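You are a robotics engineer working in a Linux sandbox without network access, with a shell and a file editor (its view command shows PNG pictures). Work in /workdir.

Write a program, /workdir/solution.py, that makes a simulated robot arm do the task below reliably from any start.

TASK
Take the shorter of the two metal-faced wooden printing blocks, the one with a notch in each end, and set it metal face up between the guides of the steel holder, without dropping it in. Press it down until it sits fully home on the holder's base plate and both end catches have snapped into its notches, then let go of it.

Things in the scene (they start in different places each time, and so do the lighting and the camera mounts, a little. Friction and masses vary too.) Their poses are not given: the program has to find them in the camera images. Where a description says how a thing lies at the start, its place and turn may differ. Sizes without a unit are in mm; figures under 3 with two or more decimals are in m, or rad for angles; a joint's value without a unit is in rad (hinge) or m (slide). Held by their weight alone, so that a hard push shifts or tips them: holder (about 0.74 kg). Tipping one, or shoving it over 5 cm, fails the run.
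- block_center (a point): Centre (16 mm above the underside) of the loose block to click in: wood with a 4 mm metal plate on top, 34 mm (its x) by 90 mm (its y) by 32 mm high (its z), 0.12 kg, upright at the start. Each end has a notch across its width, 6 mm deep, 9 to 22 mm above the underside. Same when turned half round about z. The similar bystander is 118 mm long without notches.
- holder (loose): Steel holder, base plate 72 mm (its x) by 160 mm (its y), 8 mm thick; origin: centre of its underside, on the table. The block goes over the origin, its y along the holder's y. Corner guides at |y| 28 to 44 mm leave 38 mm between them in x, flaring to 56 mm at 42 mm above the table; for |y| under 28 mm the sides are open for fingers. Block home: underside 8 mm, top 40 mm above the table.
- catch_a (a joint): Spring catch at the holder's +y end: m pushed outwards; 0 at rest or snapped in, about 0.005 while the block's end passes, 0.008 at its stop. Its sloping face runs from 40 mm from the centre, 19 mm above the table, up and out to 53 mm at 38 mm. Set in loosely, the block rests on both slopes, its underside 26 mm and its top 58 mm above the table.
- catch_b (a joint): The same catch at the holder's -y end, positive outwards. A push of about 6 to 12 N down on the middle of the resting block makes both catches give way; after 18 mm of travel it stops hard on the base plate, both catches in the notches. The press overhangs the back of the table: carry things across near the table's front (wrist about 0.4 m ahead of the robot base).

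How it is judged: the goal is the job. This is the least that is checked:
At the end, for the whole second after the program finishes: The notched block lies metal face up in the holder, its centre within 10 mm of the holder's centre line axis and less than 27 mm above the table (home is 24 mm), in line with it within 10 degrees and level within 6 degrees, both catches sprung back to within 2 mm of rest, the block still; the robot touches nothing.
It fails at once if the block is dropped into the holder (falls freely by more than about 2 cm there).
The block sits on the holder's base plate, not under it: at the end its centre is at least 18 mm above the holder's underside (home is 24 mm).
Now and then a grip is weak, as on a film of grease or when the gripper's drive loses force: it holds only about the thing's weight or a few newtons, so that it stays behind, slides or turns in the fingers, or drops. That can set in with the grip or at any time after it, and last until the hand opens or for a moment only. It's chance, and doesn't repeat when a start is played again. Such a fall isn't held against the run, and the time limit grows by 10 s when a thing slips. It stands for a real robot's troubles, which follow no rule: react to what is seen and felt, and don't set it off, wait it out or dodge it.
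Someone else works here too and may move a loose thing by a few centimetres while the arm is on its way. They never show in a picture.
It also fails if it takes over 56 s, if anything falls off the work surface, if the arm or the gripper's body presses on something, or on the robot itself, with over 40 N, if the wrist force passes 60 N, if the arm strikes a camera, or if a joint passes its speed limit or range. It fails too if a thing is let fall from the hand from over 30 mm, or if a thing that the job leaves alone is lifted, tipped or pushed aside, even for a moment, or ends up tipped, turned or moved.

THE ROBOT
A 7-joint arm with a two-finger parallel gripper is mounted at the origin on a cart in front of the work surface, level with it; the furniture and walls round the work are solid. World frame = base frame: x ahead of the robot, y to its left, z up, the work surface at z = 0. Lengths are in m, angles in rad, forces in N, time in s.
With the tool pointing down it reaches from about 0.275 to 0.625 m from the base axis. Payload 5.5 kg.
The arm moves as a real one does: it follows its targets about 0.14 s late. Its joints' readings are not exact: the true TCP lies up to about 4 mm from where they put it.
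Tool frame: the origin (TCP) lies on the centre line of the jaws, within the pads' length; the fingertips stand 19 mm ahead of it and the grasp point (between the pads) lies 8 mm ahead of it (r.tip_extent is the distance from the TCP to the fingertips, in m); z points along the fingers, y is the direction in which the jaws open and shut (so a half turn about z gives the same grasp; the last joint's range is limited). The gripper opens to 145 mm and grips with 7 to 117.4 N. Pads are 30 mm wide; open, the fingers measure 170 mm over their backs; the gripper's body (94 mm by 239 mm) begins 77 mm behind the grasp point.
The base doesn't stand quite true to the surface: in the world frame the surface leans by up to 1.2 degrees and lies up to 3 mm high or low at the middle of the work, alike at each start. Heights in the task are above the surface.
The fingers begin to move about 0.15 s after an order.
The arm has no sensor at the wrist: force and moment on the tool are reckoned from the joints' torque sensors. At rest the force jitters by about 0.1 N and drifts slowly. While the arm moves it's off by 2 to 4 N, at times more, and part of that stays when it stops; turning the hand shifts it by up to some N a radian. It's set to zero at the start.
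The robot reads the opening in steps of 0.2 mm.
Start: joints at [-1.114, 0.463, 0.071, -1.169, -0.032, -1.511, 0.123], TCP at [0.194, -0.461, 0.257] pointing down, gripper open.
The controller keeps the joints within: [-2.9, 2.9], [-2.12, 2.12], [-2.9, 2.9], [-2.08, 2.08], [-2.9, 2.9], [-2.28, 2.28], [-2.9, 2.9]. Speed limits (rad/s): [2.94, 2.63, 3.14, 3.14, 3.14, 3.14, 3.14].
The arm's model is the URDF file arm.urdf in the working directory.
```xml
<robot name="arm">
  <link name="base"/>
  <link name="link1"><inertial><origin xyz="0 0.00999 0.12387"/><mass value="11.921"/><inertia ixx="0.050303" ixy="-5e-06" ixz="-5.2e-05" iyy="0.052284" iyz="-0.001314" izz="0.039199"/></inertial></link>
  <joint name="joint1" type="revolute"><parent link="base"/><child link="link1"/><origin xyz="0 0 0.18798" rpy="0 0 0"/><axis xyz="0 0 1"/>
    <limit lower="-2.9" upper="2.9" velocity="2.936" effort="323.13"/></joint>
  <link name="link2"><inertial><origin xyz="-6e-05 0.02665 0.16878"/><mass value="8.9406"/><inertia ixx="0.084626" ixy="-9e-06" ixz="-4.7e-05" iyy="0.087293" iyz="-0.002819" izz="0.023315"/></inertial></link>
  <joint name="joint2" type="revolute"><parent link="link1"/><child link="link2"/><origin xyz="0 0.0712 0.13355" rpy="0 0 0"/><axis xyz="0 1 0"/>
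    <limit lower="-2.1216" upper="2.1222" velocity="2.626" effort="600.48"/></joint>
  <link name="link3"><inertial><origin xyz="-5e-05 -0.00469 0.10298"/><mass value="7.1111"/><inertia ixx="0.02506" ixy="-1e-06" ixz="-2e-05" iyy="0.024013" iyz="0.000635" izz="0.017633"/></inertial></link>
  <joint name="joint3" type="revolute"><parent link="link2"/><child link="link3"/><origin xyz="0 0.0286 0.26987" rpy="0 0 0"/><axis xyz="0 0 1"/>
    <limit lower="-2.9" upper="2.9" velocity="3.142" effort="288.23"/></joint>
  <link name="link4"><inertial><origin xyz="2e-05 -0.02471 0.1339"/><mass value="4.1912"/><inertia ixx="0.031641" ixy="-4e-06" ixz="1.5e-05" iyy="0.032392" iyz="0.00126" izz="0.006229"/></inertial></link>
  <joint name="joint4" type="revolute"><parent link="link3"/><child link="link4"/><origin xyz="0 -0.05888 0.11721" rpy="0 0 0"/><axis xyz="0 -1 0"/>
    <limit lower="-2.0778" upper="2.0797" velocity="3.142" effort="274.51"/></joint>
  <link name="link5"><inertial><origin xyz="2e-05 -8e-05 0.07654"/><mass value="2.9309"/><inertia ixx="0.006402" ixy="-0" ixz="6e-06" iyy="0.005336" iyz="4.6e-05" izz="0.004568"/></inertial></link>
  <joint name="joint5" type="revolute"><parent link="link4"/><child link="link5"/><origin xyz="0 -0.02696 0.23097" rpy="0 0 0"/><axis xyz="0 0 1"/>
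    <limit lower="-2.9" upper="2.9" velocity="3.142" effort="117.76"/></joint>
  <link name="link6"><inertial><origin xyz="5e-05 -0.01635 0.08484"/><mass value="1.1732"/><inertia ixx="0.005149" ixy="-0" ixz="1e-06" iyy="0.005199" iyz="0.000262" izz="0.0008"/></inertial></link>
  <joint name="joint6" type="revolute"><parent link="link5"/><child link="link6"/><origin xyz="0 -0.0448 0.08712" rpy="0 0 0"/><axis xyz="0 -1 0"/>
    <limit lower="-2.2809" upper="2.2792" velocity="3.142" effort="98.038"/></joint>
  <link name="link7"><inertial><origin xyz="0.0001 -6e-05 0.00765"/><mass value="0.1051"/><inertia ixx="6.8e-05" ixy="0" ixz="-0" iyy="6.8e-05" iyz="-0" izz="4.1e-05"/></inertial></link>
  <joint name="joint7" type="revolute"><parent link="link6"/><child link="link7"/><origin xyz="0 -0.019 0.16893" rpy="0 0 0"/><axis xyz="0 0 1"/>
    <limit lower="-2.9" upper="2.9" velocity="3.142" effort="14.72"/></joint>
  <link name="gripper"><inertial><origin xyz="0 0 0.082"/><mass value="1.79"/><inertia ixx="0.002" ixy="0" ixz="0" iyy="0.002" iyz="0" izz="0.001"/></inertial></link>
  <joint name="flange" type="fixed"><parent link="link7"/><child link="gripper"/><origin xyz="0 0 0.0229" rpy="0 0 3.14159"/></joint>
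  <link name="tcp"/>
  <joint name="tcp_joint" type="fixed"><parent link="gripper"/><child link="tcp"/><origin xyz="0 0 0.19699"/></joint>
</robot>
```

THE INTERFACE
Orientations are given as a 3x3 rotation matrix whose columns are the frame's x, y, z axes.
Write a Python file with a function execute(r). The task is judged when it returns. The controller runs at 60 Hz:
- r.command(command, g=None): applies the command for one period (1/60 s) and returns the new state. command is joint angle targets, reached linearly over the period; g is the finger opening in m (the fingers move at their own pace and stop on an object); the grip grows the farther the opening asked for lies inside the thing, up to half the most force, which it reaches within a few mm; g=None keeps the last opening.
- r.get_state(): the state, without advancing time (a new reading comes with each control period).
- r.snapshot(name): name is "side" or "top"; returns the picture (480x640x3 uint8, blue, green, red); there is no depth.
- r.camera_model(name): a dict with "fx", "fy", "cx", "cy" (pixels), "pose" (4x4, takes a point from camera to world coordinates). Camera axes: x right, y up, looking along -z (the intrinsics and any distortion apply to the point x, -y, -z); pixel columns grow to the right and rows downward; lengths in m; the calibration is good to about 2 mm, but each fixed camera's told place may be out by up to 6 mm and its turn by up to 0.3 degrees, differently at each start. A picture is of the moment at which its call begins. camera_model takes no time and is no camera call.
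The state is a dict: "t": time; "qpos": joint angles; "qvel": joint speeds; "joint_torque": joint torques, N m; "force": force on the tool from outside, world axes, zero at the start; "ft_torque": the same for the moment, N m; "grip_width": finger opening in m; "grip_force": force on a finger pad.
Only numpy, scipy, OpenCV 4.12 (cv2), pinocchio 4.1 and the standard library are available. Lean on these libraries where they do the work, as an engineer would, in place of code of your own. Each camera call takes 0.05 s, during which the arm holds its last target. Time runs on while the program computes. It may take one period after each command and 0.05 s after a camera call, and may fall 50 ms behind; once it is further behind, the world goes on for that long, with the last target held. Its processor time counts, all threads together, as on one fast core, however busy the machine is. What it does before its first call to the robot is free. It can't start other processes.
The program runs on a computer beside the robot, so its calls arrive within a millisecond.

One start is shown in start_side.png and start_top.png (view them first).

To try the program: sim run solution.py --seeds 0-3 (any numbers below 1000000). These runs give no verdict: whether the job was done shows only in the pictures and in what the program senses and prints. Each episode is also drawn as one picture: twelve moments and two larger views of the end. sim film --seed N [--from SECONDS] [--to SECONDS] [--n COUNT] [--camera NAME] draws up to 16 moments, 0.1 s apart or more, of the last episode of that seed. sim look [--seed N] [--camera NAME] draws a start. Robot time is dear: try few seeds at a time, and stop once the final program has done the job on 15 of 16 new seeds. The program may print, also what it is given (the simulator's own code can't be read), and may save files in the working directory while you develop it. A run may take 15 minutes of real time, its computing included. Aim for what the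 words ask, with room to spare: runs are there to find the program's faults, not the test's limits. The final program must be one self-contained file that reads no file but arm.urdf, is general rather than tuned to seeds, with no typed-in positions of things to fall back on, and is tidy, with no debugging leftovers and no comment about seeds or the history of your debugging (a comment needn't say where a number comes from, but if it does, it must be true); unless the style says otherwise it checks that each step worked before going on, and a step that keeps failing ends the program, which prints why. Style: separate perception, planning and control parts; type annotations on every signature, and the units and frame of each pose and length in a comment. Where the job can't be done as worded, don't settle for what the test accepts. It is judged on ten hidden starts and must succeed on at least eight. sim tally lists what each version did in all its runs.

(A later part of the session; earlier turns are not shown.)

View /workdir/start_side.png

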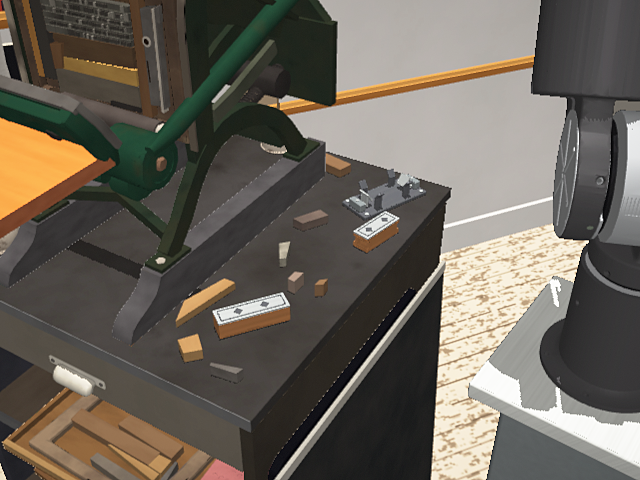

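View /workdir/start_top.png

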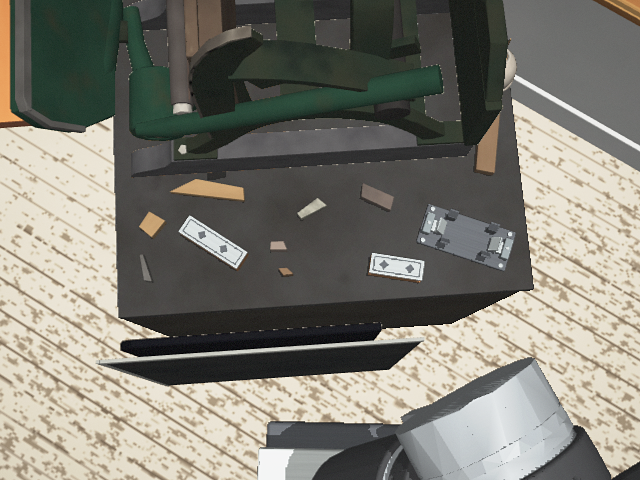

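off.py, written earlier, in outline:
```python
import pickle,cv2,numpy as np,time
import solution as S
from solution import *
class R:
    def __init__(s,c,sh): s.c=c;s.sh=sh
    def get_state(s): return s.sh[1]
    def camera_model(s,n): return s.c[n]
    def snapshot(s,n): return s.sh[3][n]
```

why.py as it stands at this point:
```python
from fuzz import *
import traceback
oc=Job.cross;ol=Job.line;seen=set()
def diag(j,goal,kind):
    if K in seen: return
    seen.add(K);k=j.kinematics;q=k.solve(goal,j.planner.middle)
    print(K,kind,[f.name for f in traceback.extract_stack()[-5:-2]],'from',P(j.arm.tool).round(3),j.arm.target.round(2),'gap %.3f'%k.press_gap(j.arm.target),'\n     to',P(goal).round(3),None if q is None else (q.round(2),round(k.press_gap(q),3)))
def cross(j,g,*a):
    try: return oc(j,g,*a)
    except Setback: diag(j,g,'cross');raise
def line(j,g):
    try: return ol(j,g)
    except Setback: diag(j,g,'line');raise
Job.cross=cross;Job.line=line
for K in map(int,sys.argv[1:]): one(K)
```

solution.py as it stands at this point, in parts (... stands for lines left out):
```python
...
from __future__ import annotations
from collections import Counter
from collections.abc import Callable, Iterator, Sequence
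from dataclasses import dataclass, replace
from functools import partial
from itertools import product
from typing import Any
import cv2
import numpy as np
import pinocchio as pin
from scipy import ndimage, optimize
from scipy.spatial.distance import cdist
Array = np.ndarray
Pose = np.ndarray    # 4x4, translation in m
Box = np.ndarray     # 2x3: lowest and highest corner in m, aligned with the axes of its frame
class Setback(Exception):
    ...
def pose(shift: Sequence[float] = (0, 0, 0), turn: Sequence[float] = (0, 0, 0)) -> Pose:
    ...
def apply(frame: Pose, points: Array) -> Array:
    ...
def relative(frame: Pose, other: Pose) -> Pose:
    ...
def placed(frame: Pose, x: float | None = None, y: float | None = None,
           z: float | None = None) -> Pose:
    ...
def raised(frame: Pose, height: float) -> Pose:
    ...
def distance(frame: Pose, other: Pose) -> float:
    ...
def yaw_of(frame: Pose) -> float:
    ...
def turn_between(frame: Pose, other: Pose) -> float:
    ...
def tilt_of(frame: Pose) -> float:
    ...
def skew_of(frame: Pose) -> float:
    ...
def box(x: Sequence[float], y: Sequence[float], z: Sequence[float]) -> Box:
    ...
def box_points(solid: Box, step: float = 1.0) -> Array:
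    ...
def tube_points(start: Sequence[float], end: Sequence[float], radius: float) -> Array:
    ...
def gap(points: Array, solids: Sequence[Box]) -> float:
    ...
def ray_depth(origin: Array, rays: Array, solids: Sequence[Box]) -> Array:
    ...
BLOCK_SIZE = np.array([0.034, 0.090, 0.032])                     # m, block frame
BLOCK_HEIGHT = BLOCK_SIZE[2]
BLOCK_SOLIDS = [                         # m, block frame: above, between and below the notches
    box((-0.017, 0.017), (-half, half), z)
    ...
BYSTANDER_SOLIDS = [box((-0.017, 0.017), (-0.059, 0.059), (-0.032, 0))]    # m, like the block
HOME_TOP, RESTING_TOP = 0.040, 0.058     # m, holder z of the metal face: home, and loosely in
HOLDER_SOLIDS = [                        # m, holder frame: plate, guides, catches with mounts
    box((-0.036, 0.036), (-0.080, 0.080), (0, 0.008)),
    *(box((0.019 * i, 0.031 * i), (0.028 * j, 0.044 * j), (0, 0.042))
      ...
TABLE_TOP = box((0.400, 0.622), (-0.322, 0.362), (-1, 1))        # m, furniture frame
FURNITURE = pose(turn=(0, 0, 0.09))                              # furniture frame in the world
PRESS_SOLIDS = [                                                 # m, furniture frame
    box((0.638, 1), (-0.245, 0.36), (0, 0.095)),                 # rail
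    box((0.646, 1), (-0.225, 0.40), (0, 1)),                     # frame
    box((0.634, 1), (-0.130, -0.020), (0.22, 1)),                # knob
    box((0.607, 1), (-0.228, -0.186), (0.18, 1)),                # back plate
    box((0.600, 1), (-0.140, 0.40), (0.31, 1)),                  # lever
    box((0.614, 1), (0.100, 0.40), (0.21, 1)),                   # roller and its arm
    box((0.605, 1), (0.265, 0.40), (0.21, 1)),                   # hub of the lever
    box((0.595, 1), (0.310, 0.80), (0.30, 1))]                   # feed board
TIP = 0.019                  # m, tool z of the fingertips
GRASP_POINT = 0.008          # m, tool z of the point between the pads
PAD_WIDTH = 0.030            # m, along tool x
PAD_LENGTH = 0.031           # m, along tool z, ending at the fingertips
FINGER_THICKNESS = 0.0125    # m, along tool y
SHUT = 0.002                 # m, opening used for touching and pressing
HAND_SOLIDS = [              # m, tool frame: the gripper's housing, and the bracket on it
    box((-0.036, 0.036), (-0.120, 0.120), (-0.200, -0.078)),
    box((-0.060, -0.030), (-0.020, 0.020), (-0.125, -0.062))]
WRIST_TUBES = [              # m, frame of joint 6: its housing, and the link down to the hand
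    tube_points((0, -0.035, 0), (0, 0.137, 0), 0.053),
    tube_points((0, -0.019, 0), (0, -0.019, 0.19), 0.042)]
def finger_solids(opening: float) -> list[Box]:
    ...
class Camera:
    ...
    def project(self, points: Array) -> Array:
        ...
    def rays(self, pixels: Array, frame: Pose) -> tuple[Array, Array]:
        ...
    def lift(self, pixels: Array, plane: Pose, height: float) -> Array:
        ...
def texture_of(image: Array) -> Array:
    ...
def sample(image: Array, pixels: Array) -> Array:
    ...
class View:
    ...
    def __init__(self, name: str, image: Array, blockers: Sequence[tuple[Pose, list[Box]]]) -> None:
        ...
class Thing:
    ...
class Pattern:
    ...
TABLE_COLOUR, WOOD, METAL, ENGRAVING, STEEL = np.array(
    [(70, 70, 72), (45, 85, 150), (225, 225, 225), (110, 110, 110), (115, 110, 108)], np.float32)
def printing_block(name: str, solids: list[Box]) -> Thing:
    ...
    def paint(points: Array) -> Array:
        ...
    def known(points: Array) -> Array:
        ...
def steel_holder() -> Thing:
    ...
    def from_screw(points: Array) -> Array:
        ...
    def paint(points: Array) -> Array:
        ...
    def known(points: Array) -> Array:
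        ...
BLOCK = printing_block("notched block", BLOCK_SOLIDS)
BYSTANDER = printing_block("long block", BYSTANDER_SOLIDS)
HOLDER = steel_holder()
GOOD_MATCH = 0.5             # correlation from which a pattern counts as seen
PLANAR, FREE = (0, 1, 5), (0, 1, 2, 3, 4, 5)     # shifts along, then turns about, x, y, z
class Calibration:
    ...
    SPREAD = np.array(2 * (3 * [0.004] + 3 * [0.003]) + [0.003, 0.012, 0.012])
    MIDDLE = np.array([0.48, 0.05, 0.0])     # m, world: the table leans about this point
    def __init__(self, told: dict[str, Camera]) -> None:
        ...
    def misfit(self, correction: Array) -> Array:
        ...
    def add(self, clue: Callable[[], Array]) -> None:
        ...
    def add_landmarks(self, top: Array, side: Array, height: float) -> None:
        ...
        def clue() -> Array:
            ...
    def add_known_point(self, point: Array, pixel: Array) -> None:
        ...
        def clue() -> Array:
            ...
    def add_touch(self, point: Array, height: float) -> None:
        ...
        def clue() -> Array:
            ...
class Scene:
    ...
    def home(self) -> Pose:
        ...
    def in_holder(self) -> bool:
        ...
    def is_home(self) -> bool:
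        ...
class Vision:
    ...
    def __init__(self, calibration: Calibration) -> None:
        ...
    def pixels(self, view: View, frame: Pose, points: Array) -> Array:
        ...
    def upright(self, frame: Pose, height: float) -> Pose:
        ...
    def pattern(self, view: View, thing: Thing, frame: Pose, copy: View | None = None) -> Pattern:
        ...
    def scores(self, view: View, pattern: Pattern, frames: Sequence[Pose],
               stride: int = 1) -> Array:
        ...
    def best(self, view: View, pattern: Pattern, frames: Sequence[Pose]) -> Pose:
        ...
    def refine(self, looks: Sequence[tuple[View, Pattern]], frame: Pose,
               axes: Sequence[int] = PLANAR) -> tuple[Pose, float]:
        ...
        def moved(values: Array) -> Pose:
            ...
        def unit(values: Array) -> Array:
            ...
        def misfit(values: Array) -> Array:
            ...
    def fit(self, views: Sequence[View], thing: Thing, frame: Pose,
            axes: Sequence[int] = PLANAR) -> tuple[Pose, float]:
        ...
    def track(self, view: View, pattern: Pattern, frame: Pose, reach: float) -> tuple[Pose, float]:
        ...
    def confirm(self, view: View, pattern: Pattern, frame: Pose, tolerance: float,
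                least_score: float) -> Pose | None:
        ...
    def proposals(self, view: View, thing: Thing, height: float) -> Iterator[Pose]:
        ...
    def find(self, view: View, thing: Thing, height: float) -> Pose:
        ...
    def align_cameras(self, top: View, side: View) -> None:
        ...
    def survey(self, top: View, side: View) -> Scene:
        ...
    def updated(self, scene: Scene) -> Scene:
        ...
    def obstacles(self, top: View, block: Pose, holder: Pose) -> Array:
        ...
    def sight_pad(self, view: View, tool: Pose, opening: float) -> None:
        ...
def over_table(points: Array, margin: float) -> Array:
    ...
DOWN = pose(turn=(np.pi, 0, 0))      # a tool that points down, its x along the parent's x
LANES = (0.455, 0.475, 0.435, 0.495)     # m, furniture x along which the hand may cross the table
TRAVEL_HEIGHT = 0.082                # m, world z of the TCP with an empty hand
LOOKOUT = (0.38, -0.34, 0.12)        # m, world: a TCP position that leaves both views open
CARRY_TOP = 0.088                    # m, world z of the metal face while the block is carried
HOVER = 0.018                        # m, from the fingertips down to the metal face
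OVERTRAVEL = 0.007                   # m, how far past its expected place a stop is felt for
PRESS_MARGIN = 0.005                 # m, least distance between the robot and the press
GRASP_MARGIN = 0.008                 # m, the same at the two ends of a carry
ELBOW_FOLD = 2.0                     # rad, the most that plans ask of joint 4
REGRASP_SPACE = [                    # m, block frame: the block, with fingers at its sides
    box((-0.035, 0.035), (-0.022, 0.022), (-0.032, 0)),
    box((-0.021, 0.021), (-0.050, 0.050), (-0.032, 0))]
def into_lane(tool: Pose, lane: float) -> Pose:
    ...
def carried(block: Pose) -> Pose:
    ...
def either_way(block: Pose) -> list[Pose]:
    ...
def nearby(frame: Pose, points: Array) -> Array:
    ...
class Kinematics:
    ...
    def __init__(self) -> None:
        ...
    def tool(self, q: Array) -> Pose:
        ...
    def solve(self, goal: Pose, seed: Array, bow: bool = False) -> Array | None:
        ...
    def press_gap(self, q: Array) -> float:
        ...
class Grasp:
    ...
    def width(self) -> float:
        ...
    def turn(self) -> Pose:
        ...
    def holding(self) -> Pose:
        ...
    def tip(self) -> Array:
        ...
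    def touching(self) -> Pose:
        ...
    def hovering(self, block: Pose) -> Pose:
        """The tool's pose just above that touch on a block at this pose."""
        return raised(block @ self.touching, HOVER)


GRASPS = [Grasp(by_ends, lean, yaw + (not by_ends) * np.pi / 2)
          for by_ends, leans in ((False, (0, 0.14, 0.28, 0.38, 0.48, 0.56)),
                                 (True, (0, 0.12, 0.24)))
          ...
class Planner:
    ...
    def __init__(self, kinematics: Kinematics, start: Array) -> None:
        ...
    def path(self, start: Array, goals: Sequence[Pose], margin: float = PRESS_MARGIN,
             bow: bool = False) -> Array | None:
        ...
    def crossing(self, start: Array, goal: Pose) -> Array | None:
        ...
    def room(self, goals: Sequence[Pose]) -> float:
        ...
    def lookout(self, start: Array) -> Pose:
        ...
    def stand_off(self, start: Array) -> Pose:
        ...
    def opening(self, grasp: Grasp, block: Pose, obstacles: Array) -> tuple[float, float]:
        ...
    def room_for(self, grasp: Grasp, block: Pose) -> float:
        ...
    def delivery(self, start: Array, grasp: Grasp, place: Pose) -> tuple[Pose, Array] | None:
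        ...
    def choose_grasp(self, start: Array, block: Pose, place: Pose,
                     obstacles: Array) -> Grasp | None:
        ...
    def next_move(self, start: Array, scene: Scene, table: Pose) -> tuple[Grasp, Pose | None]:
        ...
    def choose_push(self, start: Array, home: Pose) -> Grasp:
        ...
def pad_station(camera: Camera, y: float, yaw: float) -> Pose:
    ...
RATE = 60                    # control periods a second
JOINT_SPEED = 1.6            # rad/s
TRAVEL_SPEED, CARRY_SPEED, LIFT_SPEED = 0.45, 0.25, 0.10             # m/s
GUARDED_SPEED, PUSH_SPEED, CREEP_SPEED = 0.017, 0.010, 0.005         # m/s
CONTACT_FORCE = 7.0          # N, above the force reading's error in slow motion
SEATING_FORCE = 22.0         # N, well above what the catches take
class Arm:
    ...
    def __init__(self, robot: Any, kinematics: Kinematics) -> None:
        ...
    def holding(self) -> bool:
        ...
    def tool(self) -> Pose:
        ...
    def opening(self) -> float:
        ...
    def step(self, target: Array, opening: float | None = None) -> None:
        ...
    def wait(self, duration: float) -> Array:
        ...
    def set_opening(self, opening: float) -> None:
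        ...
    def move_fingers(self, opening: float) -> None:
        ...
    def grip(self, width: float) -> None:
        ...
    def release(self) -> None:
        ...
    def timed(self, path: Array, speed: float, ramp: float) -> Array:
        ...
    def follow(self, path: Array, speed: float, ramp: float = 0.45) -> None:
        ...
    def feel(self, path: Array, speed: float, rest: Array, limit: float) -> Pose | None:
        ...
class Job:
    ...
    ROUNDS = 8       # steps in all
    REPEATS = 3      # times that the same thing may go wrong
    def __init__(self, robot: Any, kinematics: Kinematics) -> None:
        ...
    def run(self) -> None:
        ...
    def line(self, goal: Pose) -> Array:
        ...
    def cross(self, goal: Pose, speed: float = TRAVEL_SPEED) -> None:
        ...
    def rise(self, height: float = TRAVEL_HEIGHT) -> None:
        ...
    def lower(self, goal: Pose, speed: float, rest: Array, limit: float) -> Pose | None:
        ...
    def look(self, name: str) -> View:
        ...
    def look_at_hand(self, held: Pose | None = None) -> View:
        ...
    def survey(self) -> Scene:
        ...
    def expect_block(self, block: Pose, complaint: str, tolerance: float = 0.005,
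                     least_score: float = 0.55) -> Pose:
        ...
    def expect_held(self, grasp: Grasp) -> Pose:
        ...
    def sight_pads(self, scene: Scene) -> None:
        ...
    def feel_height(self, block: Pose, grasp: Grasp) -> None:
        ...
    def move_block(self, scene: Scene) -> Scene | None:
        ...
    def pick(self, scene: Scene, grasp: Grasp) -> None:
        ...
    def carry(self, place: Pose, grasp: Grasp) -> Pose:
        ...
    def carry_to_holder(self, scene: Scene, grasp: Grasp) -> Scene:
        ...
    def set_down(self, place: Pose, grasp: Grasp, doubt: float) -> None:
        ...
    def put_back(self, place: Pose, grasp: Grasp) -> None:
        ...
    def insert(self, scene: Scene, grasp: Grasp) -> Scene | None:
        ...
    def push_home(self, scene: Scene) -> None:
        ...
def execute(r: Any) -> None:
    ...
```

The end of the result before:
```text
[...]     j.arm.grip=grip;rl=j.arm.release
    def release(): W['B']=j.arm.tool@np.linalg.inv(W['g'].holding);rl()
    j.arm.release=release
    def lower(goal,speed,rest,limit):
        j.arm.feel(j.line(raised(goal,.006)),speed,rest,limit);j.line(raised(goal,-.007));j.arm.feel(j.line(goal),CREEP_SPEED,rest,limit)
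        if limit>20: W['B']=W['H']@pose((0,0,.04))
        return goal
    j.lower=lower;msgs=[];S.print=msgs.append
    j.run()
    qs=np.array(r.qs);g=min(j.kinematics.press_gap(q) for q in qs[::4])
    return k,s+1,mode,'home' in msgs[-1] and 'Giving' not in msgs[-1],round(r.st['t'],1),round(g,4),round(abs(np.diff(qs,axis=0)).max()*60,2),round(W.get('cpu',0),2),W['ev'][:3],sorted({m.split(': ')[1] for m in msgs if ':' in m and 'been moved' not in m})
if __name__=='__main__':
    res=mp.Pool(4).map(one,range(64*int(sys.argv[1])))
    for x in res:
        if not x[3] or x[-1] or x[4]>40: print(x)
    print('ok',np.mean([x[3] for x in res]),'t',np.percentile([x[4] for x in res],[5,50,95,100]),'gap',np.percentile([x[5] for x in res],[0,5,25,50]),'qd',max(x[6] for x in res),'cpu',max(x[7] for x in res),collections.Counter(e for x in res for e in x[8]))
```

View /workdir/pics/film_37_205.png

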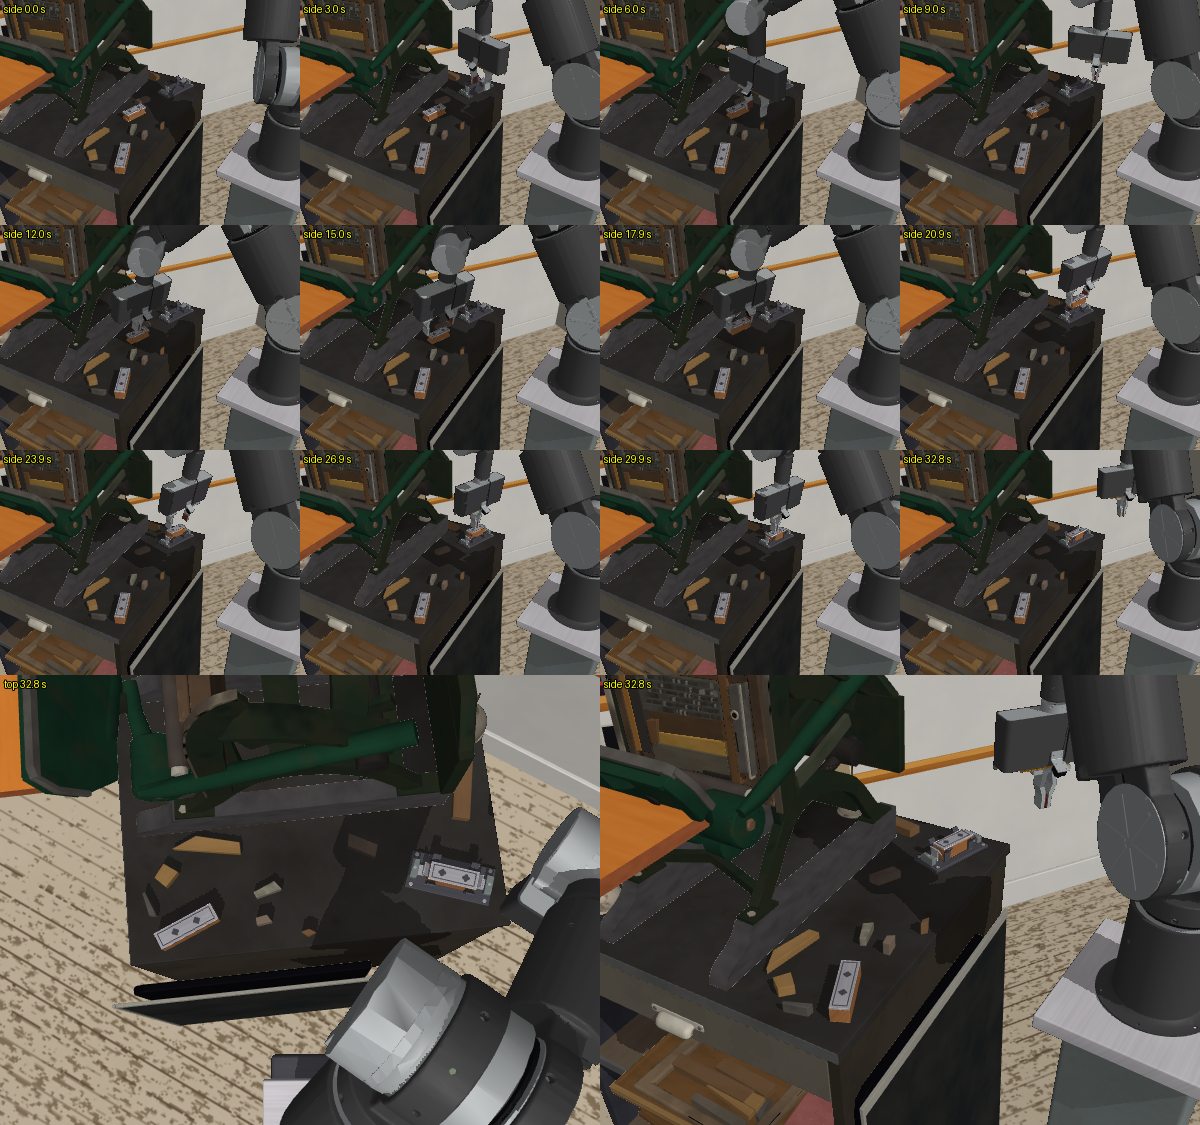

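```bash
cd /workdir && cat > why.py <<'E'
from off import *
import sys
cm,shots,log,corr=pickle.load(open(f'data/r_{sys.argv[1]}.pkl','rb'));j=Job(R(cm,(0,shots[0][1])),Kinematics());j.calibration.misfit(corr);V=j.vision;PL=j.planner
sc=V.survey(View('top',shots[0][2],[]),View('side',shots[1][2],[]));print(P(sc.block),P(sc.holder))
q=[s for s in log if s['t']<3.9][-1]['qpos']
for g in GRASPS:
    a=PL.room_for(g,sc.block);b=max(PL.room_for(g,w) for w in either_way(sc.home))
    if a>0:print(g,round(a,4),round(b,4),np.round(PL.opening(g,sc.block,sc.obstacles),4),PL.crossing(q,carried(sc.block)@g.holding) is not None,PL.crossing(q,g.hovering(sc.block)) is not None)
im=cv2.resize(shots[0][2],None,fx=3,fy=3)
for p in j.calibration.cameras['top'].project(sc.obstacles[np.abs(sc.obstacles[:,2]-.024)<.004]): cv2.circle(im,tuple((p*3+1).astype(int)),0,(0,0,255),1)
cv2.imwrite('z.png',im[330:1000,330:1700])
E
python3 why.py 255038
```

View /workdir/z.png

```text
[  0.5513   0.0664   0.0337 163.4331   0.3648] [  0.5163  -0.1963   0.003  165.6415   0.3648]
Grasp(by_ends=True, lean=-0.24, yaw=0.0) 0.009 0.0 [0.11 0.01] True False
Grasp(by_ends=True, lean=0.24, yaw=3.141592653589793) 0.009 0.072 [0.11 0.01] True False
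```

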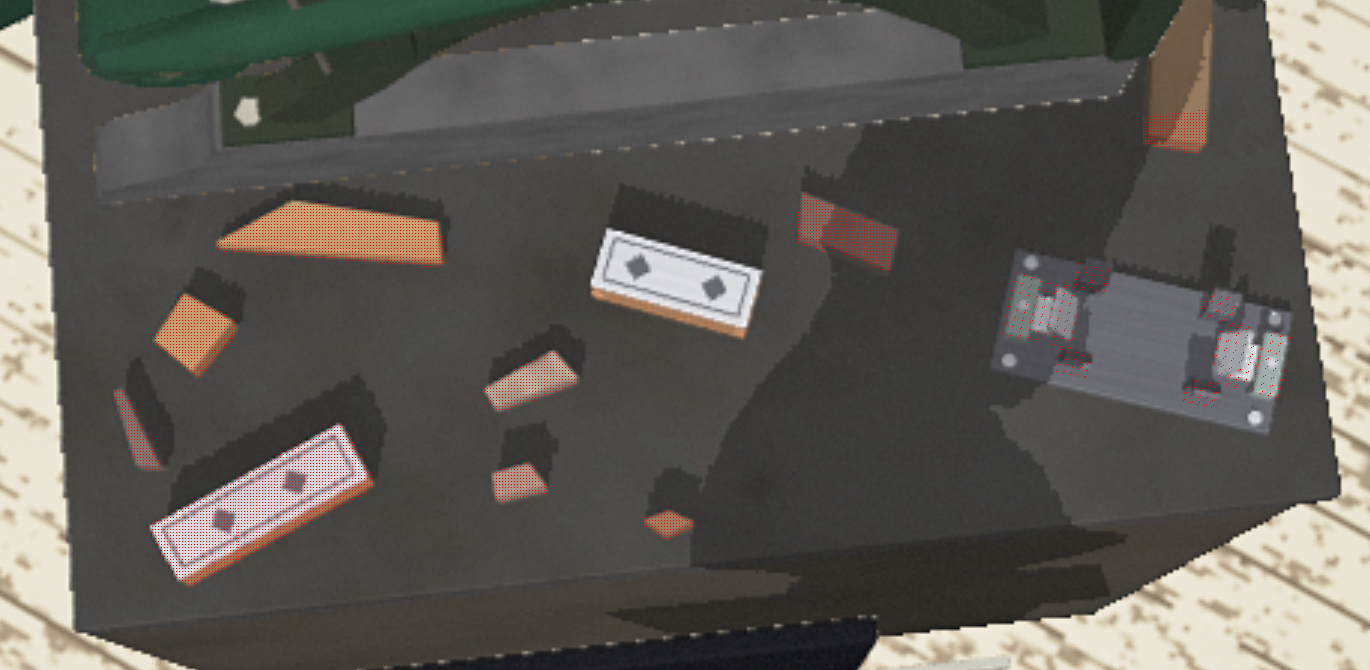

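```bash
cd /workdir && cat > cov.py <<'E'
from off import *
import sys,multiprocessing as mp
L=pickle.load(open('data/layouts.pkl','rb'))
print('B x',np.percentile([l[0][0,3] for l in L],[0,50,90,100]),'y',np.percentile([l[0][1,3] for l in L],[0,50,100]),'yaw',np.sort([(np.degrees(yaw_of(l[0]))+90)%180-90 for l in L]).round())
print('H x',np.percentile([l[1][0,3] for l in L],[0,50,90,100]))
cm,shots,log,corr=pickle.load(open('data/r_255038.pkl','rb'));j=Job(R(cm,(0,shots[0][1])),Kinematics());PL=j.planner
q=[s for s in log if s['t']<3.9][-1]['qpos']
home=pose((.5,-.19,.04))
def f(a):
    leans,x,y,yaw=a
    S.GRASPS[:]=[g for g in G0 if not g.by_ends]+[Grasp(True,l*s,w) for l in leans for s in((1,-1) if l else (1,)) for w in(0,np.pi)]
    g=PL.choose_grasp(q,pose((x,y,.033),(0,0,np.radians(yaw))),home,np.empty((0,3)))
    return '  .  ' if g is None else '%s%.2f'%('E' if g.by_ends else 's',abs(g.lean))
G0=list(GRASPS);xs=np.arange(.52,.591,.01);ys=range(-30,31,10)
with mp.Pool(4) as p:
  for leans in((0,.12,.24),(0,.12,.24,.36),(0,.12,.24,.36,.48)):
    for y in(.05,.12):
        print(leans,y,list(ys))
        for x in xs: print('%.2f'%x,' '.join(p.map(f,[(leans,x,y,w) for w in ys])))
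E
OMP_NUM_THREADS=1 python3 cov.py
```

```text
B x [0.4243 0.4778 0.5179 0.545 ] y [-0.0421  0.1044  0.3608] yaw [-89. -82. -80. -63. -61. -55. -53. -51. -51. -51. -51. -45. -44. -40. -35. -34. -28. -24. -23. -22. -22. -21. -21. -19. -19. -18. -17. -16. -15. -12. -11.
  -6.  -0.   0.   2.   3.   5.   7.  11.  12.  13.  14.  16.  18.  20.  20.  26.  28.  30.  35.  40.  41.  42.  45.  46.  57.  67.  69.  70.  74.  77.  77.
  79.  86.]
H x [0.4622 0.5073 0.544  0.5649]
(0, 0.12, 0.24) 0.05 [-30, -20, -10, 0, 10, 20, 30]
0.52 s0.48 s0.56 E0.12 E0.12 E0.12 E0.12 E0.12
0.53 s0.56 E0.24 E0.12 E0.12 E0.12 E0.12 E0.24
0.54 s0.56 E0.24 E0.24 E0.12 E0.12 E0.12 E0.24
0.55   .     .   E0.24 E0.12 E0.12 E0.24 E0.24
0.56   .     .   E0.24 E0.24 E0.12 E0.24 E0.24
0.57   .     .     .   E0.24 E0.24 E0.24   .  
0.58   .     .     .   E0.24 E0.24 E0.24   .  
0.59   .     .     .     .   E0.24   .     .  
(0, 0.12, 0.24) 0.12 [-30, -20, -10, 0, 10, 20, 30]
0.52 s0.48 E0.24 E0.12 E0.12 E0.12 E0.12 E0.24
0.53 s0.56 E0.24 E0.12 E0.12 E0.12 E0.12 E0.24
0.54   .     .   E0.24 E0.12 E0.12 E0.24 E0.24
0.55   .     .   E0.24 E0.12 E0.12 E0.24 E0.24
0.56   .     .     .   E0.24 E0.24 E0.24   .  
0.57   .     .     .   E0.24 E0.24 E0.24   .  
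0.58   .     .     .     .   E0.24   .     .  
0.59   .     .     .     .     .     .     .  
(0, 0.12, 0.24, 0.36) 0.05 [-30, -20, -10, 0, 10, 20, 30]
0.52 s0.48 s0.56 E0.12 E0.12 E0.12 E0.12 E0.12
0.53 s0.56 E0.24 E0.12 E0.12 E0.12 E0.12 E0.24
0.54 s0.56 E0.24 E0.24 E0.12 E0.12 E0.12 E0.24
0.55   .   E0.36 E0.24 E0.12 E0.12 E0.24 E0.36
0.56   .   E0.36 E0.36 E0.24 E0.12 E0.24 E0.36
0.57   .     .   E0.36 E0.24 E0.24 E0.36 E0.36
0.58   .     .   E0.36 E0.36 E0.24 E0.36   .  
0.59   .     .     .   E0.36 E0.36 E0.36   .  
(0, 0.12, 0.24, 0.36) 0.12 [-30, -20, -10, 0, 10, 20, 30]
0.52 s0.48 E0.24 E0.12 E0.12 E0.12 E0.12 E0.24
0.53 s0.56 E0.36 E0.12 E0.12 E0.12 E0.12 E0.24
0.54   .   E0.36 E0.24 E0.12 E0.12 E0.24 E0.36
0.55   .   E0.36 E0.36 E0.12 E0.12 E0.24 E0.36
0.56   .     .   E0.36 E0.24 E0.24 E0.36 E0.36
0.57   .     .   E0.36 E0.36 E0.24 E0.36   .  
0.58   .     .     .   E0.36 E0.36 E0.36   .  
0.59   .     .     .   E0.36 E0.36   .     .  
(0, 0.12, 0.24, 0.36, 0.48) 0.05 [-30, -20, -10, 0, 10, 20, 30]
0.52 s0.48 s0.56 E0.12 E0.12 E0.12 E0.12 E0.12
0.53 s0.56 E0.24 E0.12 E0.12 E0.12 E0.12 E0.24
0.54 s0.56 E0.24 E0.24 E0.12 E0.12 E0.12 E0.24
0.55   .   E0.36 E0.24 E0.12 E0.12 E0.24 E0.36
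0.56   .   E0.36 E0.36 E0.24 E0.12 E0.24 E0.36
0.57   .     .   E0.36 E0.24 E0.24 E0.36 E0.36
0.58   .     .   E0.36 E0.36 E0.24 E0.36 E0.48
0.59   .     .     .   E0.36 E0.36 E0.48   .  
(0, 0.12, 0.24, 0.36, 0.48) 0.12 [-30, -20, -10, 0, 10, 20, 30]
0.52 s0.48 E0.24 E0.12 E0.12 E0.12 E0.12 E0.24
0.53 s0.56 E0.36 E0.12 E0.12 E0.12 E0.12 E0.24
0.54   .   E0.36 E0.24 E0.12 E0.12 E0.24 E0.36
0.55   .   E0.36 E0.36 E0.12 E0.12 E0.24 E0.36
0.56   .     .   E0.36 E0.24 E0.24 E0.36 E0.36
0.57   .     .   E0.36 E0.36 E0.24 E0.36 E0.48
0.58   .     .     .   E0.36 E0.36 E0.36 E0.48
0.59   .     .     .   E0.36 E0.36 E0.48   .
```

```bash
cd /workdir && sed -i 's/(True, (0, 0.12, 0.24)))/(True, (0, 0.12, 0.24, 0.36)))/' solution.py && grep -n -A4 '^GRASPS' solution.py && OMP_NUM_THREADS=1 python3 fuzz.py 4 && (cat solution.py dbg.py; echo 'GRASPS[:]=[g for g in GRASPS if g.by_ends and abs(g.lean)>.3]') > devC.py && sim run devC.py --seeds 205
```

```text
716:GRASPS = [Grasp(by_ends, lean, yaw + (not by_ends) * np.pi / 2)
717-          for by_ends, leans in ((False, (0, 0.14, 0.28, 0.38, 0.48, 0.56)),
718-                                 (True, (0, 0.12, 0.24, 0.36)))
719-          for lean in sorted({*leans, *(-value for value in leans)}) for yaw in (0, np.pi)]
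720-
(2, 3, 0, False, 25.2, np.float64(0.0103), np.float64(1.6), 0.13, ['end'], ['the block is not where it was set.'])
(6, 7, 0, False, 27.8, np.float64(0.0093), np.float64(1.6), 0.27, ['end'], ['the block is not where it was set.'])
(7, 8, 0, False, 25.8, np.float64(0.0172), np.float64(1.6), 0.24, ['end'], ['the block is not where it was set.'])
(8, 9, 0, False, 24.4, np.float64(0.0255), np.float64(1.6), 0.43, ['end'], ['the block is not where it was set.'])
(9, 10, 0, False, 24.4, np.float64(0.0202), np.float64(1.6), 0.17, ['end'], ['the block is not where it was set.'])
(11, 12, 0, False, 25.0, np.float64(0.0212), np.float64(1.6), 0.23, ['end'], ['the block is not where it was set.'])
(12, 13, 0, False, 25.7, np.float64(0.0269), np.float64(1.6), 0.24, ['end'], ['the block is not where it was set.'])
(13, 14, 0, False, 26.4, np.float64(0.0235), np.float64(1.6), 0.24, ['end'], ['the block is not where it was set.'])
(18, 19, 0, False, 24.4, np.float64(0.0099), np.float64(1.6), 0.19, ['end'], ['the block is not where it was set.'])
(21, 22, 0, False, 23.3, np.float64(0.0259), np.float64(1.6), 0.18, ['end'], ['the block is not where it was set.'])
(22, 23, 0, False, 25.5, np.float64(0.0263), np.float64(1.6), 0.23, ['end'], ['the block is not where it was set.'])
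(23, 24, 0, False, 24.6, np.float64(0.0199), np.float64(1.6), 0.18, ['end'], ['the block is not where it was set.'])
(24, 25, 0, False, 25.6, np.float64(0.0265), np.float64(1.6), 0.18, ['end'], ['the block is not where it was set.'])
(25, 26, 0, False, 22.6, np.float64(0.0253), np.float64(1.6), 0.27, ['end'], ['the block is not where it was set.'])
(27, 28, 0, False, 26.2, np.float64(0.0177), np.float64(1.6), 0.22, ['end'], ['the block is not where it was set.'])
(28, 29, 0, False, 25.4, np.float64(0.0229), np.float64(1.6), 0.23, ['end'], ['the block is not where it was set.'])
(30, 31, 0, False, 27.1, np.float64(0.0151), np.float64(1.6), 0.19, ['end'], ['the block is not where it was set.'])
(33, 34, 0, False, 25.3, np.float64(0.0265), np.float64(1.6), 0.13, ['end'], ['the block is not where it was set.'])
(34, 35, 0, False, 26.5, np.float64(0.0235), np.float64(1.6), 0.13, ['end'], ['the block is not where it was set.'])
(35, 36, 0, False, 27.9, np.float64(0.0138), np.float64(1.6), 0.16, ['end'], ['the block is not where it was set.'])
(36, 37, 0, False, 24.9, np.float64(0.0167), np.float64(1.6), 0.12, ['end'], ['the block is not where it was set.'])
(37, 38, 0, False, 23.7, np.float64(0.0265), np.float64(1.6), 0.11, ['end'], ['the block is not where it was set.'])
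(41, 42, 0, False, 25.5, np.float64(0.0244), np.float64(1.6), 0.19, ['end'], ['the block is not where it was set.'])
(42, 43, 0, False, 25.3, np.float64(0.025), np.float64(1.6), 0.21, ['end'], ['the block is not where it was set.'])
(43, 44, 0, False, 26.6, np.float64(0.0269), np.float64(1.6), 0.19, ['end'], ['the block is not where it was set.'])
(44, 45, 0, False, 26.9, np.float64(0.0235), np.float64(1.6), 0.21, ['end'], ['the block is not where it was set.'])
(45, 46, 0, False, 26.1, np.float64(0.0263), np.float64(1.6), 0.51, ['end'], ['the block is not where it was set.'])
(48, 49, 0, False, 25.0, np.float64(0.0206), np.float64(1.6), 0.12, ['end'], ['the block is not where it was set.'])
(49, 50, 0, False, 24.9, np.float64(0.0177), np.float64(1.6), 0.15, ['end'], ['the block is not where it was set.'])
(50, 51, 0, False, 24.9, np.float64(0.0147), np.float64(1.6), 0.12, ['end'], ['the block is not where it was set.'])
(53, 54, 0, False, 24.2, np.float64(0.029), np.float64(1.6), 0.14, ['end'], ['the block is not where it was set.'])
(55, 56, 0, False, 26.6, np.float64(0.0147), np.float64(1.6), 0.12, ['end'], ['the block is not where it was set.'])
(57, 58, 0, False, 23.1, np.float64(0.0269), np.float64(1.6), 0.12, ['end'], ['the block is not where it was set.'])
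(59, 60, 0, False, 25.1, np.float64(0.0264), np.float64(1.6), 0.13, ['end'], ['the block is not where it was set.'])
(62, 63, 0, False, 24.4, np.float64(0.0265), np.float64(1.6), 0.14, ['end'], ['the block is not where it was set.'])
(63, 64, 0, False, 24.7, np.float64(0.0236), np.float64(1.6), 0.12, ['end'], ['the block is not where it was set.'])
(65, 2, 1, False, 29.9, np.float64(0.01), np.float64(1.6), 0.14, ['side', 'end'], ['the block is not where it was set.'])
(66, 3, 1, False, 8.7, np.float64(0.0089), np.float64(1.6), 3.94, ['end'], ['no grasp leaves room for the hand at both the block and the holder.'])
(68, 5, 1, False, 28.1, np.float64(0.0241), np.float64(1.6), 0.13, ['side', 'end'], ['the block is not where it was set.'])
(70, 7, 1, False, 33.0, np.float64(0.0091), np.float64(1.6), 0.34, ['end', 'end'], ['the block is not where it was set.'])
(71, 8, 1, False, 30.4, np.float64(0.0166), np.float64(1.6), 0.19, ['end', 'end'], ['the block is not where it was set.'])
(72, 9, 1, False, 28.2, np.float64(0.0219), np.float64(1.6), 0.3, ['end', 'end'], ['the block is not where it was set.'])
(73, 10, 1, False, 28.5, np.float64(0.0199), np.float64(1.6), 0.13, ['end', 'end'], ['the block is not where it was set.'])
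(75, 12, 1, False, 30.0, np.float64(0.0157), np.float64(1.6), 0.18, ['end', 'end'], ['the block is not where it was set.'])
(76, 13, 1, False, 30.1, np.float64(0.0155), np.float64(1.6), 0.21, ['end', 'end'], ['the block is not where it was set.'])
(77, 14, 1, False, 29.9, np.float64(0.0235), np.float64(1.6), 0.25, ['end', 'end'], ['the block is not where it was set.'])
(81, 18, 1, False, 27.5, np.float64(0.0212), np.float64(1.6), 0.25, ['side', 'end'], ['the block is not where it was set.'])
(85, 22, 1, False, 27.7, np.float64(0.0266), np.float64(1.6), 0.13, ['end', 'end'], ['the block is not where it was set.'])
(86, 23, 1, False, 30.0, np.float64(0.0263), np.float64(1.6), 0.18, ['end', 'end'], ['the block is not where it was set.'])
(87, 24, 1, False, 28.7, np.float64(0.0197), np.float64(1.6), 0.12, ['end', 'end'], ['the block is not where it was set.'])
(88, 25, 1, False, 30.5, np.float64(0.0265), np.float64(1.6), 0.14, ['end', 'end'], ['the block is not where it was set.'])
(91, 28, 1, False, 32.0, np.float64(0.0121), np.float64(1.6), 0.2, ['end', 'end'], ['the block is not where it was set.'])
(93, 30, 1, False, 6.9, np.float64(0.0201), np.float64(1.6), 3.46, ['side'], ['no grasp leaves room for the hand at both the block and the holder.'])
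(94, 31, 1, False, 32.3, np.float64(0.0104), np.float64(1.6), 0.14, ['end', 'end'], ['the block is not where it was set.'])
(97, 34, 1, False, 29.1, np.float64(0.0265), np.float64(1.6), 0.21, ['end', 'end'], ['the block is not where it was set.'])
(98, 35, 1, False, 27.9, np.float64(0.0257), np.float64(1.6), 0.23, ['end', 'end'], ['the block is not where it was set.'])
(99, 36, 1, False, 32.5, np.float64(0.0247), np.float64(1.6), 0.25, ['end', 'end'], ['the block is not where it was set.'])
(101, 38, 1, False, 27.3, np.float64(0.0265), np.float64(1.6), 0.2, ['end', 'end'], ['the block is not where it was set.'])
(104, 41, 1, False, 26.2, np.float64(0.0118), np.float64(1.6), 0.22, ['side', 'end'], ['the block is not where it was set.'])
(105, 42, 1, False, 30.3, np.float64(0.0244), np.float64(1.6), 0.22, ['end', 'end'], ['the block is not where it was set.'])
(106, 43, 1, False, 30.9, np.float64(0.025), np.float64(1.6), 0.26, ['end', 'end'], ['the block is not where it was set.'])
(108, 45, 1, False, 27.7, np.float64(0.0265), np.float64(1.6), 0.2, ['end', 'end'], ['the block is not where it was set.'])
(109, 46, 1, False, 30.8, np.float64(0.0263), np.float64(1.6), 0.45, ['end', 'end'], ['the block is not where it was set.'])
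(111, 48, 1, False, 27.0, np.float64(0.0152), np.float64(1.6), 0.2, ['side', 'end'], ['the block is not where it was set.'])
(112, 49, 1, False, 42.5, np.float64(0.016), np.float64(1.6), 1.17, ['end', 'side*', 'end'], ['the block is not where it was set.'])
(113, 50, 1, False, 30.2, np.float64(0.0128), np.float64(1.6), 0.36, ['end', 'end'], ['the block is not where it was set.'])
(114, 51, 1, False, 28.7, np.float64(0.0148), np.float64(1.6), 0.15, ['end', 'end'], ['the block is not where it was set.'])
(117, 54, 1, False, 28.4, np.float64(0.029), np.float64(1.6), 0.16, ['end', 'end'], ['the block is not where it was set.'])
(119, 56, 1, False, 31.2, np.float64(0.0145), np.float64(1.6), 0.16, ['end', 'end'], ['the block is not where it was set.'])
(121, 58, 1, False, 26.5, np.float64(0.0269), np.float64(1.6), 0.13, ['end', 'end'], ['the block is not where it was set.'])
(126, 63, 1, False, 28.7, np.float64(0.0265), np.float64(1.6), 0.21, ['end', 'end'], ['the block is not where it was set.'])
(127, 64, 1, False, 29.5, np.float64(0.0093), np.float64(1.6), 0.13, ['end', 'end'], ['the block is not where it was set.'])
(130, 3, 2, False, 28.8, np.float64(0.0103), np.float64(1.6), 0.12, ['end'], ['the block is not where it was set.'])
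(132, 5, 2, False, 48.6, np.float64(0.0156), np.float64(1.6), 0.13, ['side', 'end'], ['the block is not where it was set.', 'this grasp has no room where the block is to go.'])
(134, 7, 2, False, 31.9, np.float64(0.0093), np.float64(1.6), 0.24, ['end'], ['the block is not where it was set.'])
(135, 8, 2, False, 29.9, np.float64(0.0172), np.float64(1.6), 0.15, ['end'], ['the block is not where it was set.'])
(136, 9, 2, False, 28.6, np.float64(0.0255), np.float64(1.6), 0.37, ['end'], ['the block is not where it was set.'])
(137, 10, 2, False, 28.0, np.float64(0.0202), np.float64(1.6), 0.19, ['end'], ['the block is not where it was set.'])
(139, 12, 2, False, 28.1, np.float64(0.0212), np.float64(1.6), 0.14, ['end'], ['the block is not where it was set.'])
(140, 13, 2, False, 29.3, np.float64(0.0269), np.float64(1.6), 0.13, ['end'], ['the block is not where it was set.'])
(141, 14, 2, False, 29.8, np.float64(0.0235), np.float64(1.6), 0.14, ['end'], ['the block is not where it was set.'])
(146, 19, 2, False, 27.8, np.float64(0.0099), np.float64(1.6), 0.19, ['end'], ['the block is not where it was set.'])
(149, 22, 2, False, 27.2, np.float64(0.0259), np.float64(1.6), 0.11, ['end'], ['the block is not where it was set.'])
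(150, 23, 2, False, 31.4, np.float64(0.0064), np.float64(1.6), 0.17, ['end'], ['the block is not where it was set.'])
(151, 24, 2, False, 28.0, np.float64(0.0199), np.float64(1.6), 0.11, ['end'], ['the block is not where it was set.'])
(152, 25, 2, False, 29.4, np.float64(0.0265), np.float64(1.6), 0.12, ['end'], ['the block is not where it was set.'])
(153, 26, 2, False, 26.3, np.float64(0.0192), np.float64(1.6), 0.2, ['end'], ['the block is not where it was set.'])
(155, 28, 2, False, 29.6, np.float64(0.0177), np.float64(1.6), 0.14, ['end'], ['the block is not where it was set.'])
(156, 29, 2, False, 29.3, np.float64(0.0264), np.float64(1.6), 0.14, ['end'], ['the block is not where it was set.'])
(158, 31, 2, False, 31.1, np.float64(0.0151), np.float64(1.6), 0.19, ['end'], ['the block is not where it was set.'])
(161, 34, 2, False, 29.0, np.float64(0.0265), np.float64(1.6), 0.13, ['end'], ['the block is not where it was set.'])
(162, 35, 2, False, 30.5, np.float64(0.0109), np.float64(1.6), 0.19, ['end'], ['the block is not where it was set.'])
(163, 36, 2, False, 32.1, np.float64(0.0138), np.float64(1.6), 0.27, ['end'], ['the block is not where it was set.'])
(164, 37, 2, False, 29.6, np.float64(0.0167), np.float64(1.6), 0.21, ['end'], ['the block is not where it was set.'])
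(165, 38, 2, False, 26.8, np.float64(0.0265), np.float64(1.6), 0.19, ['end'], ['the block is not where it was set.'])
(167, 40, 2, True, 42.2, np.float64(0.0263), np.float64(1.6), 0.24, ['side', 'side'], ['this grasp has no room where the block is to go.'])
(169, 42, 2, False, 28.8, np.float64(0.0252), np.float64(1.6), 0.18, ['end'], ['the block is not where it was set.'])
(170, 43, 2, False, 29.0, np.float64(0.014), np.float64(1.6), 0.23, ['end'], ['the block is not where it was set.'])
(171, 44, 2, False, 30.9, np.float64(0.0269), np.float64(1.6), 0.22, ['end'], ['the block is not where it was set.'])
(172, 45, 2, False, 30.6, np.float64(0.0235), np.float64(1.6), 0.22, ['end'], ['the block is not where it was set.'])
(173, 46, 2, False, 30.0, np.float64(0.0192), np.float64(1.6), 0.51, ['end'], ['the block is not where it was set.'])
(176, 49, 2, False, 28.8, np.float64(0.0206), np.float64(1.6), 0.12, ['end'], ['the block is not where it was set.'])
(177, 50, 2, False, 28.4, np.float64(0.0177), np.float64(1.6), 0.15, ['end'], ['the block is not where it was set.'])
(178, 51, 2, False, 29.2, np.float64(0.0147), np.float64(1.6), 0.12, ['end'], ['the block is not where it was set.'])
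(179, 52, 2, True, 45.0, np.float64(0.0206), np.float64(1.6), 0.15, ['side', 'side'], ['this grasp has no room where the block is to go.'])
(181, 54, 2, False, 27.4, np.float64(0.029), np.float64(1.6), 0.15, ['end'], ['the block is not where it was set.'])
(183, 56, 2, False, 30.2, np.float64(0.0147), np.float64(1.6), 0.14, ['end'], ['the block is not where it was set.'])
(184, 57, 2, False, 46.4, np.float64(0.0209), np.float64(1.6), 0.13, ['side', 'end'], ['the block is not where it was set.', 'this grasp has no room where the block is to go.'])
(185, 58, 2, False, 26.7, np.float64(0.0269), np.float64(1.6), 0.13, ['end'], ['the block is not where it was set.'])
(187, 60, 2, False, 28.7, np.float64(0.0264), np.float64(1.6), 0.13, ['end'], ['the block is not where it was set.'])
(188, 61, 2, False, 60.4, np.float64(0.0142), np.float64(1.6), 0.58, ['side', 'side*', 'end'], ['the block is not where it was set.', 'this grasp has no room where the block is to go.'])
(190, 63, 2, False, 27.5, np.float64(0.0265), np.float64(1.6), 0.23, ['end'], ['the block is not where it was set.'])
(191, 64, 2, False, 28.4, np.float64(0.0236), np.float64(1.6), 0.21, ['end'], ['the block is not where it was set.'])
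(194, 3, 3, False, 8.7, np.float64(0.0089), np.float64(1.6), 4.65, ['end'], ['no grasp leaves room for the hand at both the block and the holder.'])
(195, 4, 3, False, 29.5, np.float64(0.0145), np.float64(1.6), 0.27, ['side', 'end'], ['the block is not where it was set.'])
(196, 5, 3, False, 28.0, np.float64(0.0223), np.float64(1.6), 0.24, ['side', 'end'], ['the block is not where it was set.'])
(197, 6, 3, False, 27.8, np.float64(0.0211), np.float64(1.6), 0.23, ['side', 'end'], ['the block is not where it was set.'])
(198, 7, 3, True, 44.6, np.float64(0.007), np.float64(1.6), 1.47, ['end', 'side*', 'side'], [])
(199, 8, 3, False, 29.9, np.float64(0.0201), np.float64(1.6), 0.17, ['end', 'end'], ['the block is not where it was set.'])
(200, 9, 3, False, 27.5, np.float64(0.0255), np.float64(1.6), 0.28, ['end', 'end'], ['the block is not where it was set.'])
(203, 12, 3, False, 29.7, np.float64(0.0187), np.float64(1.6), 0.17, ['end', 'end'], ['the block is not where it was set.'])
(204, 13, 3, False, 30.3, np.float64(0.0269), np.float64(1.6), 0.2, ['end', 'end'], ['the block is not where it was set.'])
(205, 14, 3, False, 27.1, np.float64(0.0263), np.float64(1.6), 0.27, ['end', 'end'], ['the block is not where it was set.'])
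(210, 19, 3, False, 41.3, np.float64(0.0099), np.float64(1.6), 0.55, ['end', 'side*', 'end'], ['the block is not where it was set.'])
(211, 20, 3, False, 6.6, np.float64(0.0265), np.float64(1.6), 3.45, ['side'], ['no grasp leaves room for the hand at both the block and the holder.'])
(213, 22, 3, False, 26.7, np.float64(0.0266), np.float64(1.6), 0.18, ['end', 'end'], ['the block is not where it was set.'])
(214, 23, 3, False, 30.4, np.float64(0.0205), np.float64(1.6), 0.26, ['end', 'end'], ['the block is not where it was set.'])
(215, 24, 3, False, 29.7, np.float64(0.0145), np.float64(1.6), 0.18, ['end', 'end'], ['the block is not where it was set.'])
(216, 25, 3, False, 30.4, np.float64(0.0265), np.float64(1.6), 0.19, ['end', 'end'], ['the block is not where it was set.'])
(217, 26, 3, False, 25.9, np.float64(0.0263), np.float64(1.6), 0.28, ['end', 'end'], ['the block is not where it was set.'])
(219, 28, 3, False, 31.6, np.float64(0.0174), np.float64(1.6), 0.22, ['end', 'end'], ['the block is not where it was set.'])
(220, 29, 3, False, 30.4, np.float64(0.0134), np.float64(1.6), 0.27, ['end', 'end'], ['the block is not where it was set.'])
(222, 31, 3, False, 31.7, np.float64(0.0149), np.float64(1.6), 0.18, ['end', 'end'], ['the block is not where it was set.'])
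(223, 32, 3, False, 27.0, np.float64(0.0264), np.float64(1.6), 0.25, ['side', 'end'], ['the block is not where it was set.'])
(225, 34, 3, False, 29.1, np.float64(0.0265), np.float64(1.6), 0.16, ['end', 'end'], ['the block is not where it was set.'])
(226, 35, 3, False, 30.0, np.float64(0.0235), np.float64(1.6), 0.2, ['end', 'end'], ['the block is not where it was set.'])
(227, 36, 3, False, 32.4, np.float64(0.0247), np.float64(1.6), 0.28, ['end', 'end'], ['the block is not where it was set.'])
(228, 37, 3, False, 28.4, np.float64(0.0163), np.float64(1.6), 0.25, ['end', 'end'], ['the block is not where it was set.'])
(229, 38, 3, False, 27.3, np.float64(0.0265), np.float64(1.6), 0.18, ['end', 'end'], ['the block is not where it was set.'])
(233, 42, 3, False, 30.3, np.float64(0.0244), np.float64(1.6), 0.2, ['end', 'end'], ['the block is not where it was set.'])
(234, 43, 3, False, 30.4, np.float64(0.025), np.float64(1.6), 0.28, ['end', 'end'], ['the block is not where it was set.'])
(236, 45, 3, False, 27.7, np.float64(0.0265), np.float64(1.6), 0.23, ['end', 'end'], ['the block is not where it was set.'])
(237, 46, 3, False, 30.9, np.float64(0.0263), np.float64(1.6), 0.54, ['end', 'end'], ['the block is not where it was set.'])
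(239, 48, 3, False, 27.2, np.float64(0.0152), np.float64(1.6), 0.16, ['side', 'end'], ['the block is not where it was set.'])
(240, 49, 3, False, 29.0, np.float64(0.0207), np.float64(1.6), 0.21, ['end', 'end'], ['the block is not where it was set.'])
(241, 50, 3, False, 30.2, np.float64(0.0149), np.float64(1.6), 0.23, ['end', 'end'], ['the block is not where it was set.'])
(242, 51, 3, False, 28.7, np.float64(0.0148), np.float64(1.6), 0.19, ['end', 'end'], ['the block is not where it was set.'])
(247, 56, 3, False, 31.0, np.float64(0.0145), np.float64(1.6), 0.15, ['end', 'end'], ['the block is not where it was set.'])
(251, 60, 3, False, 31.2, np.float64(0.0235), np.float64(1.6), 0.14, ['end', 'end'], ['the block is not where it was set.'])
(254, 63, 3, False, 28.5, np.float64(0.0265), np.float64(1.6), 0.23, ['end', 'end'], ['the block is not where it was set.'])
(255, 64, 3, False, 29.0, np.float64(0.018), np.float64(1.6), 0.13, ['end', 'end'], ['the block is not where it was set.'])
ok 0.421875 t [21.775 27.05  32.025 60.4  ] gap [0.0064 0.0099 0.0165 0.0211] qd 1.6 cpu 4.65 Counter({'end': 216, 'side': 169, 'side*': 4})
seed 205: ran (10.38 s, 1.6 s of it while the program computed)
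  peaks (forces smoothed over 0.04 s; joint_speed as a share of its limit): {'wrist_N': 4.32, 'joint_speed': 0.51}; upsets: ['block was moved 21 mm at 2.8 s']
  printed:
    0.0 survey B [551.9  70.4  31.4 -16.3   0.1] H [ 517.9 -192.1   -0.1  165.8    0.1] rel [  31.4 -262.7   32.   177.9    0. ] True
    3.7 Grasp(by_ends=True, lean=0.36, yaw=0.0)  [551.6  66.2  33.5 -16.6   0.4] [0.11 0.01]
    5.5  see B vis 0.97 sc 0.50 [ 3.8 -9.9 -0.1] w 2.0 f 0
    Setback at 5.5 s: the block has been moved.
    7.6 survey B [549.2  45.   33.6 163.5   0.4] H [ 516.7 -196.6    2.8  165.6    0.4] rel [  28.5 -241.9   32.    -2.1    0. ] True
    Setback at 7.6 s: no grasp leaves room for the hand at both the block and the holder.
    7.6 survey B [549.2  45.   33.6 163.5   0.4] H [ 516.6 -196.6    2.8  165.6    0.4] rel [  28.5 -241.9   32.    -2.1    0. ] True
    Setback at 7.6 s: no grasp leaves room for the hand at both the block and the holder.
    7.6 survey B [549.2  45.   33.6 163.5   0.4] H [ 516.6 -196.6    2.8  165.6    0.4] rel [  28.5 -242.    32.    -2.1    0. ] True
    Setback at 7.6 s: no grasp leaves room for the hand at both the block and the holder.
    Giving up, since 3 times no grasp leaves room for the hand at both the block and the holder.
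    table [ 0.0013 -0.0055 -0.0031] misfit 1.1 [ 0.   1.8 -0.4 -1.6  0.1]
    id 255038
seed 205 drawn, picture: /workdir/pics/film_39_205.png
1 run
```

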